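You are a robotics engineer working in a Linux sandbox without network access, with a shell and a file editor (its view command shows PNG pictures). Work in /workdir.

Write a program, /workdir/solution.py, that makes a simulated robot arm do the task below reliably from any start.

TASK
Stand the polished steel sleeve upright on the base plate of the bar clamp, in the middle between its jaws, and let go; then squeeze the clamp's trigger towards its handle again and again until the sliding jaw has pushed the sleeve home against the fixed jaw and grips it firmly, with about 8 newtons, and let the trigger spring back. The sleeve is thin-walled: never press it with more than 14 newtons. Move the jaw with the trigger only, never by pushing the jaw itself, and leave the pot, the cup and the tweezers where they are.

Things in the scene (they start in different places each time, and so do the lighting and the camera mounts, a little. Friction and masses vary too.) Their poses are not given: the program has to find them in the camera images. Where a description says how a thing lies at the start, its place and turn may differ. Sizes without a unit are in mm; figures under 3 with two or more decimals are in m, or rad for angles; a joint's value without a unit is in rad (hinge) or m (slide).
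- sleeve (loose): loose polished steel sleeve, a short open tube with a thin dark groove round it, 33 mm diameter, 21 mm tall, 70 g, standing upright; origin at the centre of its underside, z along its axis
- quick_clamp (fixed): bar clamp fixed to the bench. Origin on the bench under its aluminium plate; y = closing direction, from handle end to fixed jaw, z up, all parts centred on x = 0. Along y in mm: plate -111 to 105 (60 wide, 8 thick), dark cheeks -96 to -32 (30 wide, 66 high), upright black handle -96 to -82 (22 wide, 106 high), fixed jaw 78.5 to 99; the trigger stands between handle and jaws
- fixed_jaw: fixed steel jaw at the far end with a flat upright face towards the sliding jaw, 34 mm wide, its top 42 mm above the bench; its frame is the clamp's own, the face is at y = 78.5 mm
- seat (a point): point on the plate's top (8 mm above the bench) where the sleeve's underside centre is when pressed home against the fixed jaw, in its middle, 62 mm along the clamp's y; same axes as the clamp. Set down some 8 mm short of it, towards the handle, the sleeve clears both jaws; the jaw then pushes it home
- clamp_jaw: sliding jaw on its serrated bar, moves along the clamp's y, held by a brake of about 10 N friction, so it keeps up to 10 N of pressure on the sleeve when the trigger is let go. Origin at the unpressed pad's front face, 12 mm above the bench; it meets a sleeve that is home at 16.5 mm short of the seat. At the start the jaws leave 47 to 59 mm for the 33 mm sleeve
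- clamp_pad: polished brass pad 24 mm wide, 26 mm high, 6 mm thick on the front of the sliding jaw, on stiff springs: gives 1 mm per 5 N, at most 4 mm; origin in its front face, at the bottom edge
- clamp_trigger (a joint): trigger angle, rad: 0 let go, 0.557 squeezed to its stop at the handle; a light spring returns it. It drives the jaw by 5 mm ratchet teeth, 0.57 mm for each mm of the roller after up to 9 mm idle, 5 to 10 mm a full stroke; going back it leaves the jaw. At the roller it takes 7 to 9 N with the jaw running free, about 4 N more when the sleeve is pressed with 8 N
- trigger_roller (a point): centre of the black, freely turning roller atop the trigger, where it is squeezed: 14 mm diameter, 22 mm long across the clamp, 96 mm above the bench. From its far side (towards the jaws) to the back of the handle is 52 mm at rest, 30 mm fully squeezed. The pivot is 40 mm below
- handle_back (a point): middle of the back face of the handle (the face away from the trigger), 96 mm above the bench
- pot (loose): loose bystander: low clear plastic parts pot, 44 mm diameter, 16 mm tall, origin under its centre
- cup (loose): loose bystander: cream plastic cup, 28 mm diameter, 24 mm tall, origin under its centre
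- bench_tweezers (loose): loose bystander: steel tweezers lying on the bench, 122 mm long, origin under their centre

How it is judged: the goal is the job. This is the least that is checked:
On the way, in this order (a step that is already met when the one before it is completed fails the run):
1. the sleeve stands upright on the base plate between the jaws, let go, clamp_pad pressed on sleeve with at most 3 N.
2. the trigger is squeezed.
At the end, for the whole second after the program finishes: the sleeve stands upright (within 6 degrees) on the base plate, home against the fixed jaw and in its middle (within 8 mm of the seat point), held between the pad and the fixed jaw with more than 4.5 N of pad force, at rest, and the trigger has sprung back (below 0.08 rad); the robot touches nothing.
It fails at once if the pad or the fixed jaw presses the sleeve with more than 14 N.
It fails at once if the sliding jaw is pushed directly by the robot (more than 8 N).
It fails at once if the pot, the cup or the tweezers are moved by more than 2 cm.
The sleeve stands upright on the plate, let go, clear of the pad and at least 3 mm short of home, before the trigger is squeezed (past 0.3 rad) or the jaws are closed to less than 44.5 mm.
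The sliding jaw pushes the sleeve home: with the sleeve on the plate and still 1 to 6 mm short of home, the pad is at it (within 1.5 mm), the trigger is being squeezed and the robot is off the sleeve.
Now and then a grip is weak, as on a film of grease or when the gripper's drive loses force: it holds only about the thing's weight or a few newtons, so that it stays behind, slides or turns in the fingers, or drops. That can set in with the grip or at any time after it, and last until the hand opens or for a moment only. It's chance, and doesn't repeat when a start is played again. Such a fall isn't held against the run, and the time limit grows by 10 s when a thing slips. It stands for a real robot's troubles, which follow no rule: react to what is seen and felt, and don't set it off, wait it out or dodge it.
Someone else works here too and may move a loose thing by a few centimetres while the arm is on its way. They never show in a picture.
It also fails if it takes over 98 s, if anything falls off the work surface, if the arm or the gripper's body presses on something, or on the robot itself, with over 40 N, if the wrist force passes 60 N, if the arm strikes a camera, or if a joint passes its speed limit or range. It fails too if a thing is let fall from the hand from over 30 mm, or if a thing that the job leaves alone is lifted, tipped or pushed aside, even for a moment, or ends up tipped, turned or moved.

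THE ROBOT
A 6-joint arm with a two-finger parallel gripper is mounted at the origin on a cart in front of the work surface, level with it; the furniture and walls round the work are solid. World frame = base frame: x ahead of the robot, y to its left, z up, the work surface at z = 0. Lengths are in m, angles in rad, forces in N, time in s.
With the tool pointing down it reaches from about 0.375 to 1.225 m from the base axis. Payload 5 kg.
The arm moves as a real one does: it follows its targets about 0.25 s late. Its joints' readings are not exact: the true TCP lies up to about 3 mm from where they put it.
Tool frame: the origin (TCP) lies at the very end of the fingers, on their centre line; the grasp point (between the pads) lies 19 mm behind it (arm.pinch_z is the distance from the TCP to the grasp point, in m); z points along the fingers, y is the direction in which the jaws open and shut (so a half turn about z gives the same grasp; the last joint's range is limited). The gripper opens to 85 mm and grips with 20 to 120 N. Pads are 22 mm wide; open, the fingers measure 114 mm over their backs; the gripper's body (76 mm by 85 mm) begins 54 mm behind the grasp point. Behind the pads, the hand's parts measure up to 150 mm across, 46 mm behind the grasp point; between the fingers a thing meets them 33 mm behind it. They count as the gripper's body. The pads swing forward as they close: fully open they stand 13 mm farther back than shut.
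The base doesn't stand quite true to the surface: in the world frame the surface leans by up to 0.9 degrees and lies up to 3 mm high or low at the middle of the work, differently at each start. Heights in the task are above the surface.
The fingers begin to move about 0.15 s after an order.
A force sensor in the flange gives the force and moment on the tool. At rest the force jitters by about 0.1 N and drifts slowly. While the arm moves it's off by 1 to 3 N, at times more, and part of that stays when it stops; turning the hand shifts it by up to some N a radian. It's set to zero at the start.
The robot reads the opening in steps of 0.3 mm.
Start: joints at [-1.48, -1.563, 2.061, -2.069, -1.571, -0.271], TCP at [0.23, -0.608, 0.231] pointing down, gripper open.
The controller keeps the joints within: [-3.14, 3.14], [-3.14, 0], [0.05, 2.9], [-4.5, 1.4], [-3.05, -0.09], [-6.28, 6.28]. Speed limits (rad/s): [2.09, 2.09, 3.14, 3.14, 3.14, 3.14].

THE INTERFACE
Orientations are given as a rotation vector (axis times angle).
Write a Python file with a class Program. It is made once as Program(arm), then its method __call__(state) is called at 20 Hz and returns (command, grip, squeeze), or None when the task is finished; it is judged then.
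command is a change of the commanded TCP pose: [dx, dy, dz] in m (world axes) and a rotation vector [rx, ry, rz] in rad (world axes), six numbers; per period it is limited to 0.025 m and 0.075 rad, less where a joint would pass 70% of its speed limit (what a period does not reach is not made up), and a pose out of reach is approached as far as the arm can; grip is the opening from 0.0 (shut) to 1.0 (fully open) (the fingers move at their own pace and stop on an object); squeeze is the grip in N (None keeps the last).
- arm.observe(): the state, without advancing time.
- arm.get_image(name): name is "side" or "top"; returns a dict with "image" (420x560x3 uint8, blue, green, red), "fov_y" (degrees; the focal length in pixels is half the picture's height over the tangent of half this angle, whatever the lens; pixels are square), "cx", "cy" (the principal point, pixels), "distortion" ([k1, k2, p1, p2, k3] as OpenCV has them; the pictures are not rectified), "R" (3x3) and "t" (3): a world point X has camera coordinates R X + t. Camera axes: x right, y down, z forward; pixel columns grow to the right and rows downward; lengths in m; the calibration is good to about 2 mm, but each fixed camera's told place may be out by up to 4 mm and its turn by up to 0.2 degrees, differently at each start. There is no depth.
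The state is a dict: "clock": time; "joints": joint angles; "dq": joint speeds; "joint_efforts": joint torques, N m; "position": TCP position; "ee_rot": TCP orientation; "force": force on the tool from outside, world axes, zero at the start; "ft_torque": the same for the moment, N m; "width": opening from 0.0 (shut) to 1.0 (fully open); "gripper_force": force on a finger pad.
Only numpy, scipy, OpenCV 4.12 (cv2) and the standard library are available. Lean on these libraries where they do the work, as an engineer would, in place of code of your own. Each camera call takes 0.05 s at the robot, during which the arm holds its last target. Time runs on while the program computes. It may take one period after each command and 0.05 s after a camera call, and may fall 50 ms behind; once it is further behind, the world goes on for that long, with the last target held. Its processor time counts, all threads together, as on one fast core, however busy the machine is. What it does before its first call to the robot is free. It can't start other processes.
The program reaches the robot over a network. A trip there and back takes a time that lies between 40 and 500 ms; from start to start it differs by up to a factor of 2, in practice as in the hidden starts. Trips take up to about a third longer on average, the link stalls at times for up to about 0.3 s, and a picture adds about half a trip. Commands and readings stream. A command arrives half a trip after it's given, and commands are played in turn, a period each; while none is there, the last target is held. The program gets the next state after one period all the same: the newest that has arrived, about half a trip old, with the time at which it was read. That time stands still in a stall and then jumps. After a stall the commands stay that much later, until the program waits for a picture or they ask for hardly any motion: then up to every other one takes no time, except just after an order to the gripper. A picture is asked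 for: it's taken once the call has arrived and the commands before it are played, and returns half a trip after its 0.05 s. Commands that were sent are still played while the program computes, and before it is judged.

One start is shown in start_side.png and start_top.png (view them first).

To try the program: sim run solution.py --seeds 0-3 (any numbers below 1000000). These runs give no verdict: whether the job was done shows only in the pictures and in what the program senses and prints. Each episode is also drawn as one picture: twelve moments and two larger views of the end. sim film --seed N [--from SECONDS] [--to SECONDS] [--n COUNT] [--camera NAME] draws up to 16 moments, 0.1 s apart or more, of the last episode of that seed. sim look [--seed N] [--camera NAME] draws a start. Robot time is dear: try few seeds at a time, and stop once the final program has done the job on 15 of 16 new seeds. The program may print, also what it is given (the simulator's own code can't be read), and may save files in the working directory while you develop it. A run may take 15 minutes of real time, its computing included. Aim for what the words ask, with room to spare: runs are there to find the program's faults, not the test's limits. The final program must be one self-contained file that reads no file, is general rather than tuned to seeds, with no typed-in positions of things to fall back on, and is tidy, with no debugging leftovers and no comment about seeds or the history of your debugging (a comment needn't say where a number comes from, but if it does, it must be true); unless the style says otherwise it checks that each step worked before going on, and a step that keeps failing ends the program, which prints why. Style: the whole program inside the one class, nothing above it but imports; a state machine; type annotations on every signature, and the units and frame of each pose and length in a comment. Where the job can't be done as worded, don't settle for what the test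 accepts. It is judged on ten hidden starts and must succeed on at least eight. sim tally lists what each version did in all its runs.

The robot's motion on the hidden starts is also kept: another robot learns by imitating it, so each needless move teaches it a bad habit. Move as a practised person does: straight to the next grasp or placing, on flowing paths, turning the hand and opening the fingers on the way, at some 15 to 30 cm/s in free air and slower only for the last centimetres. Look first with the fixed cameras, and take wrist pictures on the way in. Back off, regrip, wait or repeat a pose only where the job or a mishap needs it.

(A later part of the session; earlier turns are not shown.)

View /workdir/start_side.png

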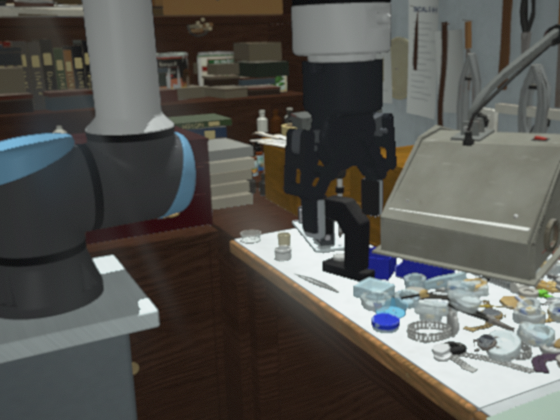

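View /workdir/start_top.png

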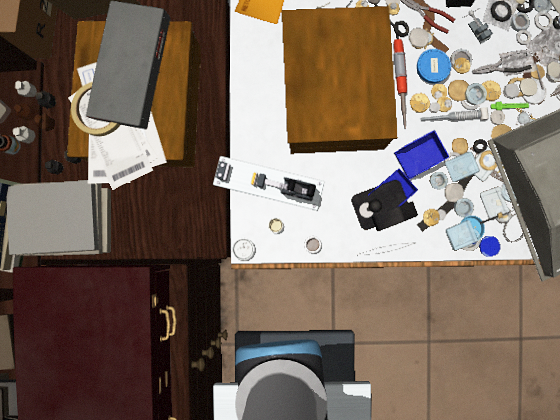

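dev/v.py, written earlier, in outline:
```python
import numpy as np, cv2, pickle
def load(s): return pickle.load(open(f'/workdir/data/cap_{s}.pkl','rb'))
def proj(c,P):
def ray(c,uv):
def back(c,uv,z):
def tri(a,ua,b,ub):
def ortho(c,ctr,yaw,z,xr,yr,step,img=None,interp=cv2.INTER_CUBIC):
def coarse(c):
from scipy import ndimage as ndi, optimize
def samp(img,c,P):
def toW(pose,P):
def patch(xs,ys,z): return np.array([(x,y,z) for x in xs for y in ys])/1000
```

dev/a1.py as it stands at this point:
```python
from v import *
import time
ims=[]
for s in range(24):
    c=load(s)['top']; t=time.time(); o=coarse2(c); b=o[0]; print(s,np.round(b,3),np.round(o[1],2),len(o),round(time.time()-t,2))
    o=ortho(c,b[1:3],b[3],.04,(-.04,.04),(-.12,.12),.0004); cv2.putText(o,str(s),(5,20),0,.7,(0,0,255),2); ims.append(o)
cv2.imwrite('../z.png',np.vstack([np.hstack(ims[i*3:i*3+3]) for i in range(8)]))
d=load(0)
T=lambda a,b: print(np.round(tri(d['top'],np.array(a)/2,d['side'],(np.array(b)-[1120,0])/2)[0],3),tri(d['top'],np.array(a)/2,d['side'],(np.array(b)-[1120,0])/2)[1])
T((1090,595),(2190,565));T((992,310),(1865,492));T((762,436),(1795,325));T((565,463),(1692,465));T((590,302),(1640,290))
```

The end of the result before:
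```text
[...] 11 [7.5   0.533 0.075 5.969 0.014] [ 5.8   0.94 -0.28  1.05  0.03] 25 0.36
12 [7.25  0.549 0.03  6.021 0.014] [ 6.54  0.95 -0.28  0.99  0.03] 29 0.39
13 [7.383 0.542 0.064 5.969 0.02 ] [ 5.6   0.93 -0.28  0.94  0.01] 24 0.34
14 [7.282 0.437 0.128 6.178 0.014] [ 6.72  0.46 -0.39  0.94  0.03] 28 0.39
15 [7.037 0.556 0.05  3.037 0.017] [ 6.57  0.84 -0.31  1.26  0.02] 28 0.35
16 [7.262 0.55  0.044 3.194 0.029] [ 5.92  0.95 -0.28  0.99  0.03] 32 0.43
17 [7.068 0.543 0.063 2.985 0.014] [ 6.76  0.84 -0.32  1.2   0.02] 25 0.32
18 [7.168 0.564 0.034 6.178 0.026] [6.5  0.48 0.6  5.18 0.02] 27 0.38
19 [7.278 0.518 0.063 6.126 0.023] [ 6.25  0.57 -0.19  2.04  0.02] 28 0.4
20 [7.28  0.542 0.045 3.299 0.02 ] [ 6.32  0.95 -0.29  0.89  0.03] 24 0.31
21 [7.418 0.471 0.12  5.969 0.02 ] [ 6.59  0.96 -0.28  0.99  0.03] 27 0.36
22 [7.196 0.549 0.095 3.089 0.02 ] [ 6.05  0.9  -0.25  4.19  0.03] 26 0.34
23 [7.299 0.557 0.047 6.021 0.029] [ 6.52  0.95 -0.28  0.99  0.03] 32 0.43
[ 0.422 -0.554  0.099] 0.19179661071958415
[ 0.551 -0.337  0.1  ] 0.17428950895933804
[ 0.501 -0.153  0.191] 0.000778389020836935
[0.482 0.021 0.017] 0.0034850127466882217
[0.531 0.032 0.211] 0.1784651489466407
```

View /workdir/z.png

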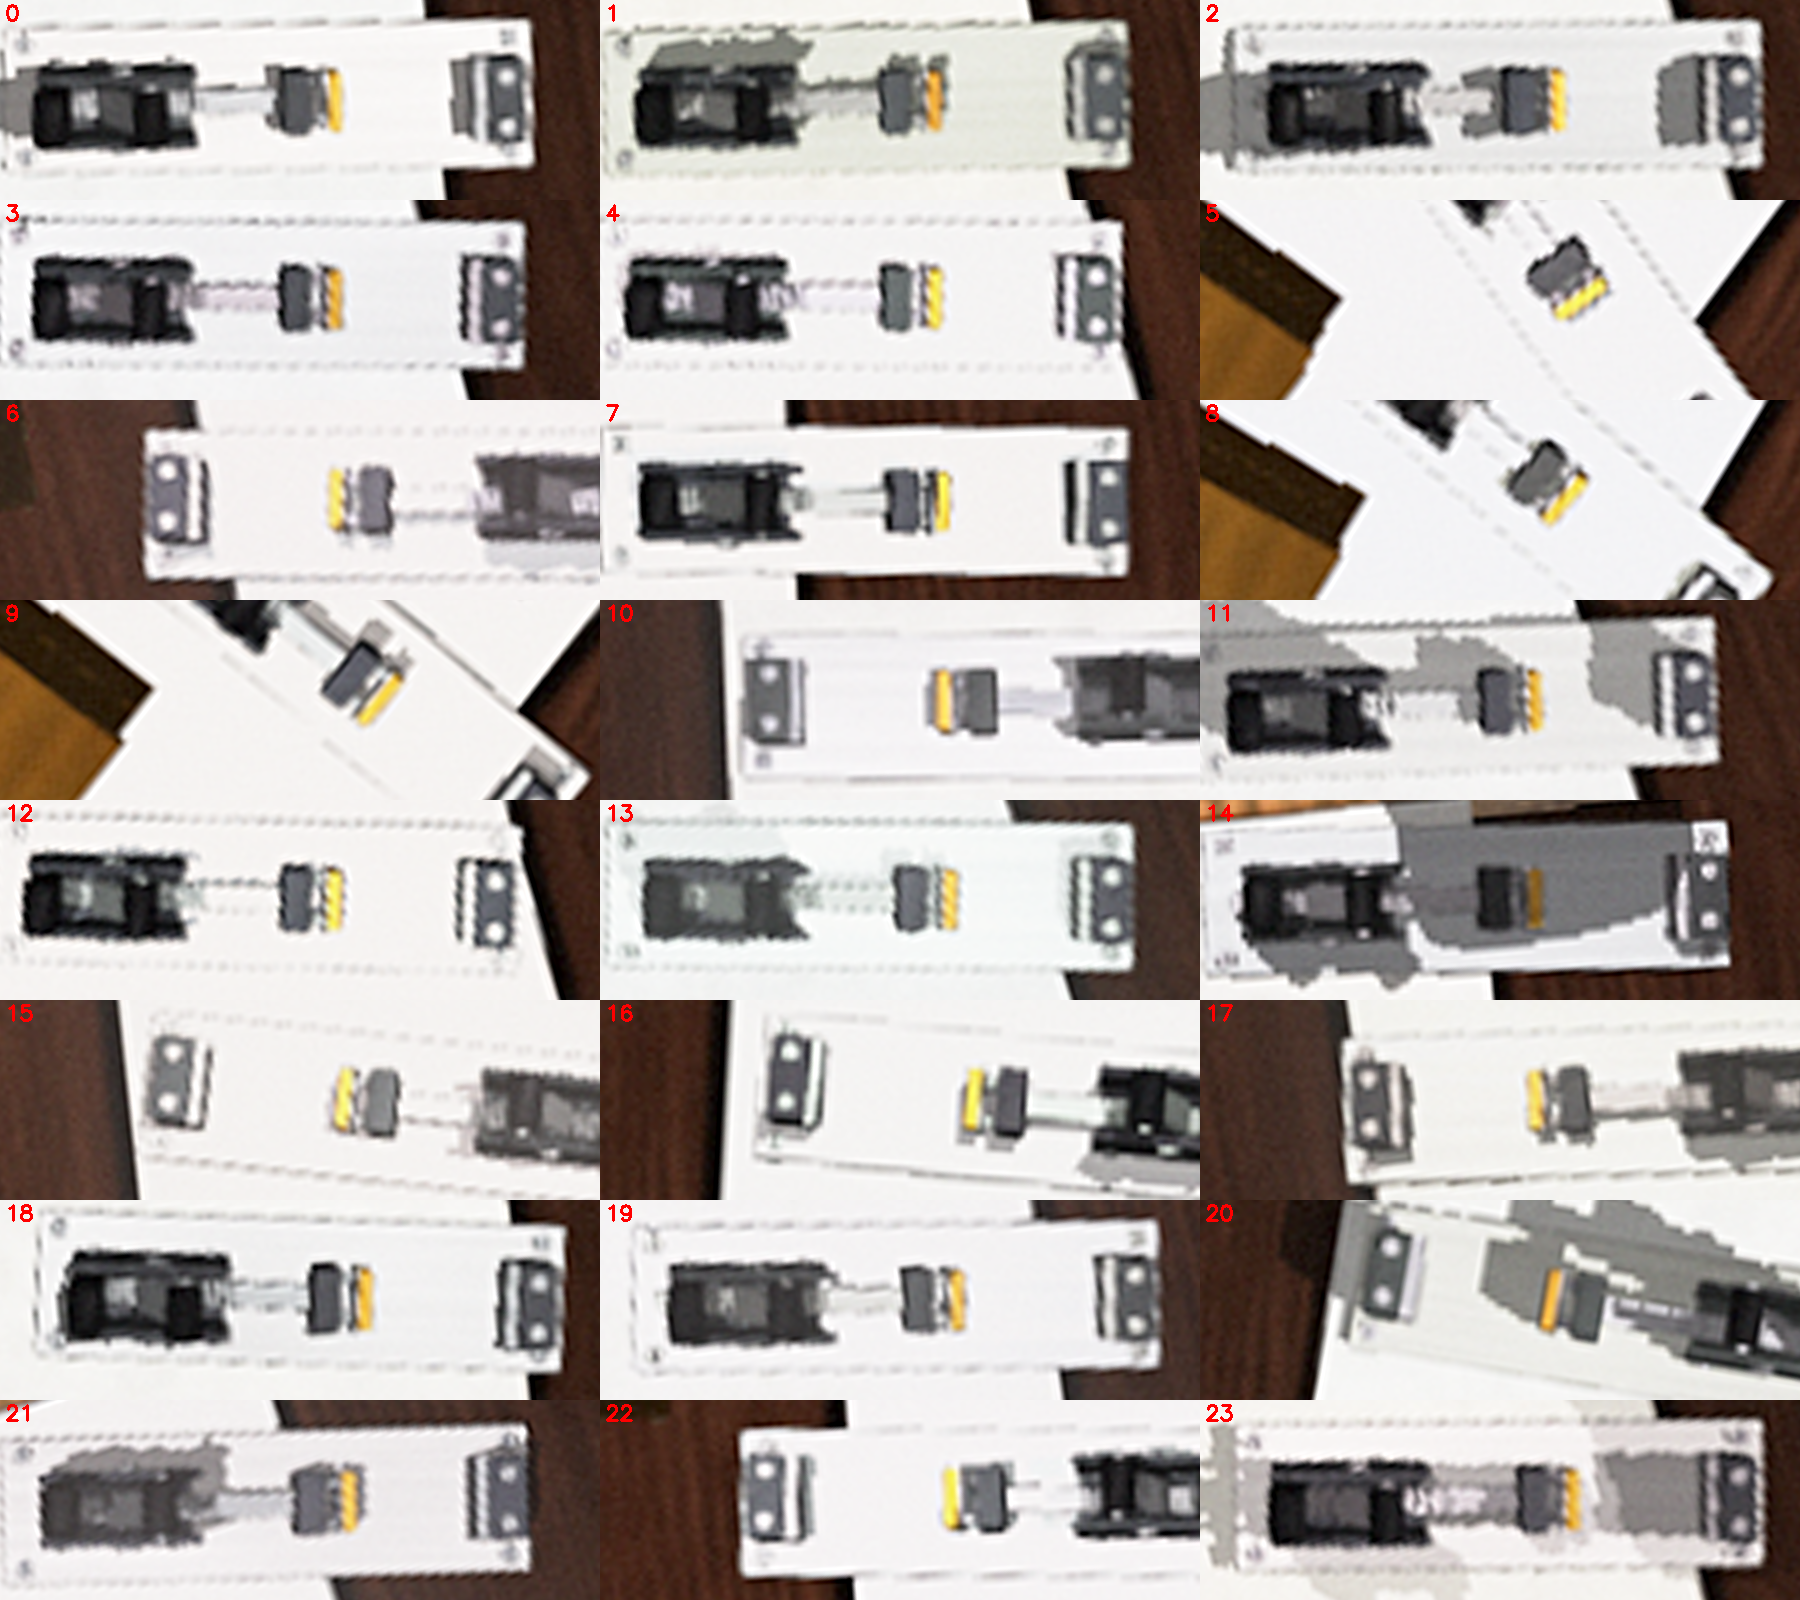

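```bash
cd /workdir/dev; cat >> v.py <<'E'
def box(P,hw,y0,y1,s=.8):
    x,y=P[:,0]*1000,P[:,1]*1000
    f=lambda d:1/(1+np.exp(-np.clip(d/s,-30,30)))
    return f(hw-abs(x))*f(y-y0)*f(y1-y)
def ncc(a,t):
    a=a-a.mean(-1,keepdims=True); t=t-t.mean(); return a@t/(np.linalg.norm(a,axis=-1)*np.linalg.norm(t)+1e-9)
SY,SX=91.5,9.7
def clamp(c):
    im=c['image'].astype('f4'); b,g,r=cv2.split(im); G=im.mean(2)
    L=np.log(G+20); Y=(np.minimum(r,g*1.3)-b)/(r+40)
    Yh=cv2.morphologyEx(cv2.GaussianBlur(Y,(0,0),.8),cv2.MORPH_TOPHAT,np.ones((7,7),'u1'))
    n,lab,st,cen=cv2.connectedComponentsWithStats((Yh>.2).astype('u1'))
    A=patch(range(-26,27,4),range(-104,101,4),0)
    body=box(A,15,-96,-32); jaw=box(A,17,79,99); A[:,2]=.008+.06*box(A,19,-100,-28)+.034*box(A,21,75,103)
    T=-body-.6*jaw-.6*box(A,13,2,14)
    out=[]
    for i in range(1,n):
        if not 10<=st[i,4]<=90: continue
        v,u=np.nonzero(lab==i); w,e=np.linalg.eigh(np.cov(u,v))
        if not(2.3<w[1]**.5<5 and w[0]<.3*w[1]): continue
        p=back(c,cen[i],.038); q=back(c,cen[i]+e[:,1],.038)-p; a0=np.arctan2(q[1],q[0])
        a,d=[q.ravel() for q in np.meshgrid(a0+np.radians(np.r_[-15:16:3,165:196:3]),np.arange(.014,.032,.003))]
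        pose=np.c_[p[0]+d*np.sin(a),p[1]-d*np.cos(a),a]
        sc=ncc(samp(L,c,toW(pose,A)),T); k=sc.argmax(); out.append((sc[k],*pose[k],d[k]+.003))
    out.sort(reverse=True)
    J=patch(np.arange(-15,15.1),np.arange(80,97.1),42)
    scr=1/(1+np.exp((np.hypot(abs(J[:,0]*1000)-SX,J[:,1]*1000-SY)-3.3)/.8))
    TJ=scr+box(J,30,70,83.5)
    B=patch(np.arange(-21,21.1,1.5),np.arange(-92,-36,4),55); TB=-box(B,15.5,-200,0)
    Q=patch(np.arange(-17,17.1),np.arange(-10,4.1),38); TQ=box(Q,12,-6,0)
    Gc=np.minimum(G,130)
    def parts(p):
        return np.array([ncc(samp(G,c,toW(p[:3],J)),TJ),ncc(samp(Gc,c,toW(p[:3],B)),TB),ncc(samp(Y,c,toW(p[:3],Q+[0,p[3],0])),TQ)])
    p0=np.array(out[0][1:]); 
    cands=[p0+np.array([-d*np.sin(p0[2]),d*np.cos(p0[2]),0,-d]) for d in np.arange(-.008,.0081,.001)]
    cands=[np.r_[q[0]+q[3]*(np.sin(q[2]+e)-np.sin(q[2])),q[1]-q[3]*(np.cos(q[2]+e)-np.cos(q[2])),q[2]+e,q[3]] for q in cands for e in (-.04,0,.04)]
    p0=max(cands,key=lambda p:parts(p).sum())
    r=optimize.minimize(lambda p:-parts(p).sum(),p0,method='Nelder-Mead',options=dict(initial_simplex=np.vstack([p0,p0+np.diag([.001,.001,.015,.001])]),xatol=1e-4,fatol=1e-3))
    return r.x,parts(r.x),[o[0] for o in out[:2]]
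E
cat > a1.py <<'E'
from v import *
import time
ims=[];av={8:[],42:[],100:[]}
for s in range(24):
    c=load(s)['top']; t=time.time(); b,q,o=clamp(c); print(s,np.round(b,4),np.round(q,2),np.round(o,2),round(time.time()-t,2))
    o=ortho(c,b[:2],b[2],.04,(-.04,.04),(-.12,.12),.0004); cv2.putText(o,str(s),(5,20),0,.7,(0,0,255),2); ims.append(o)
    for z in av: av[z].append(ortho(c,b[:2],b[2],z/1000,(-.04,.04),(-.12,.12),.000125))
cv2.imwrite('../z.png',np.vstack([np.hstack(ims[i*3:i*3+3]) for i in range(8)]))
R=[]
for z in av:
    m=np.mean(av[z],0).astype('u1')
    if z==42:
        print([(y,int(m[320-16:336,(y+120)*8].mean()),int(m[320+70:320+86,(y+120)*8].mean())) for y in range(72,108)])
        print([(x,int(m[320+x*8,(91+120)*8].mean())) for x in range(-20,21)])
    if z==8: print([(y,int(m[320+160:320+200,(y+120)*8].mean())) for y in [*range(-116,-106),*range(100,110)]])
    if z==100: print([(y,int(m[300:340,(y+120)*8].mean())) for y in range(-102,-36,2)])
    for y in (-111,-96,-82,-58,-44,-32,78.5,99,105): cv2.line(m,(int((y+120)*8),0),(int((y+120)*8),640),(0,0,255))
    for x in (-30,-17,-11,11,17,30): cv2.line(m,(0,(x+40)*8),(1920,(x+40)*8),(0,200,0))
    R.append(m)
cv2.imwrite('../z2.png',np.vstack(R))
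E
python3 a1.py
```

View /workdir/z.png

View /workdir/z2.png

```text
0 [0.562  0.0549 6.1835 0.026 ] [0.97 0.67 0.97] [0.84 0.53] 0.93
1 [0.5263 0.0532 6.0854 0.0267] [0.97 0.77 0.99] [0.82 0.5 ] 0.72
2 [0.556  0.0446 5.9738 0.0226] [0.93 0.76 0.98] [0.83 0.53] 0.76
3 [0.5659 0.0478 6.0063 0.0285] [0.97 0.72 0.98] [0.84 0.53] 0.6
4 [0.5486 0.0234 6.0086 0.0302] [0.97 0.7  0.98] [0.85 0.54] 0.68
5 [0.5481 0.0579 5.9671 0.0205] [0.99 0.74 0.98] [0.88 0.43] 0.59
6 [0.5597 0.0438 6.0602 0.0276] [0.97 0.63 0.98] [0.82 0.52] 0.59
7 [0.471  0.1519 6.2256 0.029 ] [0.95 0.79 0.98] [0.81 0.54] 0.62
8 [0.5667 0.0496 6.0697 0.0208] [0.98 0.6  0.97] [0.75 0.49] 0.74
9 [0.5611 0.0558 6.2416 0.0204] [0.96 0.66 0.97] [0.78 0.53] 0.58
10 [0.5508 0.0091 6.227  0.0255] [0.97 0.7  0.99] [0.86 0.46] 0.74
11 [0.5294 0.0608 5.9963 0.0315] [0.96 0.79 0.98] [0.81 0.48] 0.59
12 [0.5445 0.0165 5.9868 0.0306] [0.97 0.7  0.98] [0.78 0.53] 0.64
13 [0.5393 0.0566 5.9574 0.0307] [0.97 0.71 0.99] [0.85 0.53] 0.53
14 [0.4362 0.1198 6.198  0.0255] [0.9  0.76 0.99] [0.66 0.54] 0.65
15 [0.5498 0.0106 6.0631 0.0255] [0.97 0.58 0.98] [0.84 0.54] 0.66
16 [ 5.5120e-01 -2.0000e-03  6.2228e+00  2.0400e-02] [0.97 0.62 0.98] [0.77 0.53] 0.55
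17 [0.5372 0.024  6.1475 0.0284] [0.97 0.71 0.99] [0.84 0.52] 0.5
18 [0.5639 0.0377 6.1398 0.0254] [0.96 0.59 0.98] [0.78 0.53] 0.61
19 [0.5183 0.0653 6.1297 0.0235] [0.98 0.78 0.98] [0.86 0.53] 0.61
20 [ 5.454e-01 -3.000e-04 -5.200e-03  2.810e-02] [0.98 0.71 0.98] [0.78 0.49] 0.6
21 [0.4695 0.1118 5.9929 0.0314] [0.97 0.81 0.99] [0.78 0.52] 0.49
22 [ 0.5477  0.0577 -0.0608  0.0203] [0.97 0.71 0.96] [0.85 0.53] 0.66
23 [0.5578 0.0504 6.0217 0.0287] [0.91 0.76 0.98] [0.83 0.5 ] 0.68
[(-116, 237), (-115, 236), (-114, 233), (-113, 231), (-112, 229), (-111, 221), (-110, 214), (-109, 218), (-108, 232), (-107, 239), (100, 201), (101, 214), (102, 226), (103, 232), (104, 223), (105, 189), (106, 137), (107, 89), (108, 70), (109, 72)]
[(72, 218, 222), (73, 214, 219), (74, 196, 208), (75, 161, 174), (76, 112, 121), (77, 83, 88), (78, 103, 108), (79, 159, 163), (80, 211, 211), (81, 232, 230), (82, 219, 215), (83, 175, 171), (84, 120, 116), (85, 87, 80), (86, 85, 76), (87, 96, 97), (88, 100, 135), (89, 99, 182), (90, 98, 219), (91, 98, 237), (92, 97, 240), (93, 97, 230), (94, 96, 206), (95, 95, 162), (96, 92, 112), (97, 94, 88), (98, 109, 99), (99, 125, 117), (100, 129, 124), (101, 119, 115), (102, 95, 93), (103, 74, 74), (104, 70, 73), (105, 76, 76), (106, 79, 78), (107, 77, 78)]
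[(-20, 178), (-19, 138), (-18, 85), (-17, 57), (-16, 61), (-15, 85), (-14, 125), (-13, 174), (-12, 215), (-11, 236), (-10, 242), (-9, 235), (-8, 214), (-7, 174), (-6, 128), (-5, 100), (-4, 93), (-3, 96), (-2, 98), (-1, 98), (0, 99), (1, 99), (2, 98), (3, 96), (4, 90), (5, 88), (6, 115), (7, 166), (8, 213), (9, 234), (10, 240), (11, 234), (12, 213), (13, 172), (14, 122), (15, 93), (16, 106), (17, 145), (18, 182), (19, 201), (20, 204)]
[(-102, 220), (-100, 217), (-98, 199), (-96, 117), (-94, 23), (-92, 35), (-90, 44), (-88, 47), (-86, 41), (-84, 32), (-82, 47), (-80, 85), (-78, 104), (-76, 111), (-74, 114), (-72, 107), (-70, 97), (-68, 95), (-66, 98), (-64, 100), (-62, 101), (-60, 100), (-58, 78), (-56, 33), (-54, 32), (-52, 42), (-50, 45), (-48, 37), (-46, 34), (-44, 67), (-42, 112), (-40, 114), (-38, 127)]
```

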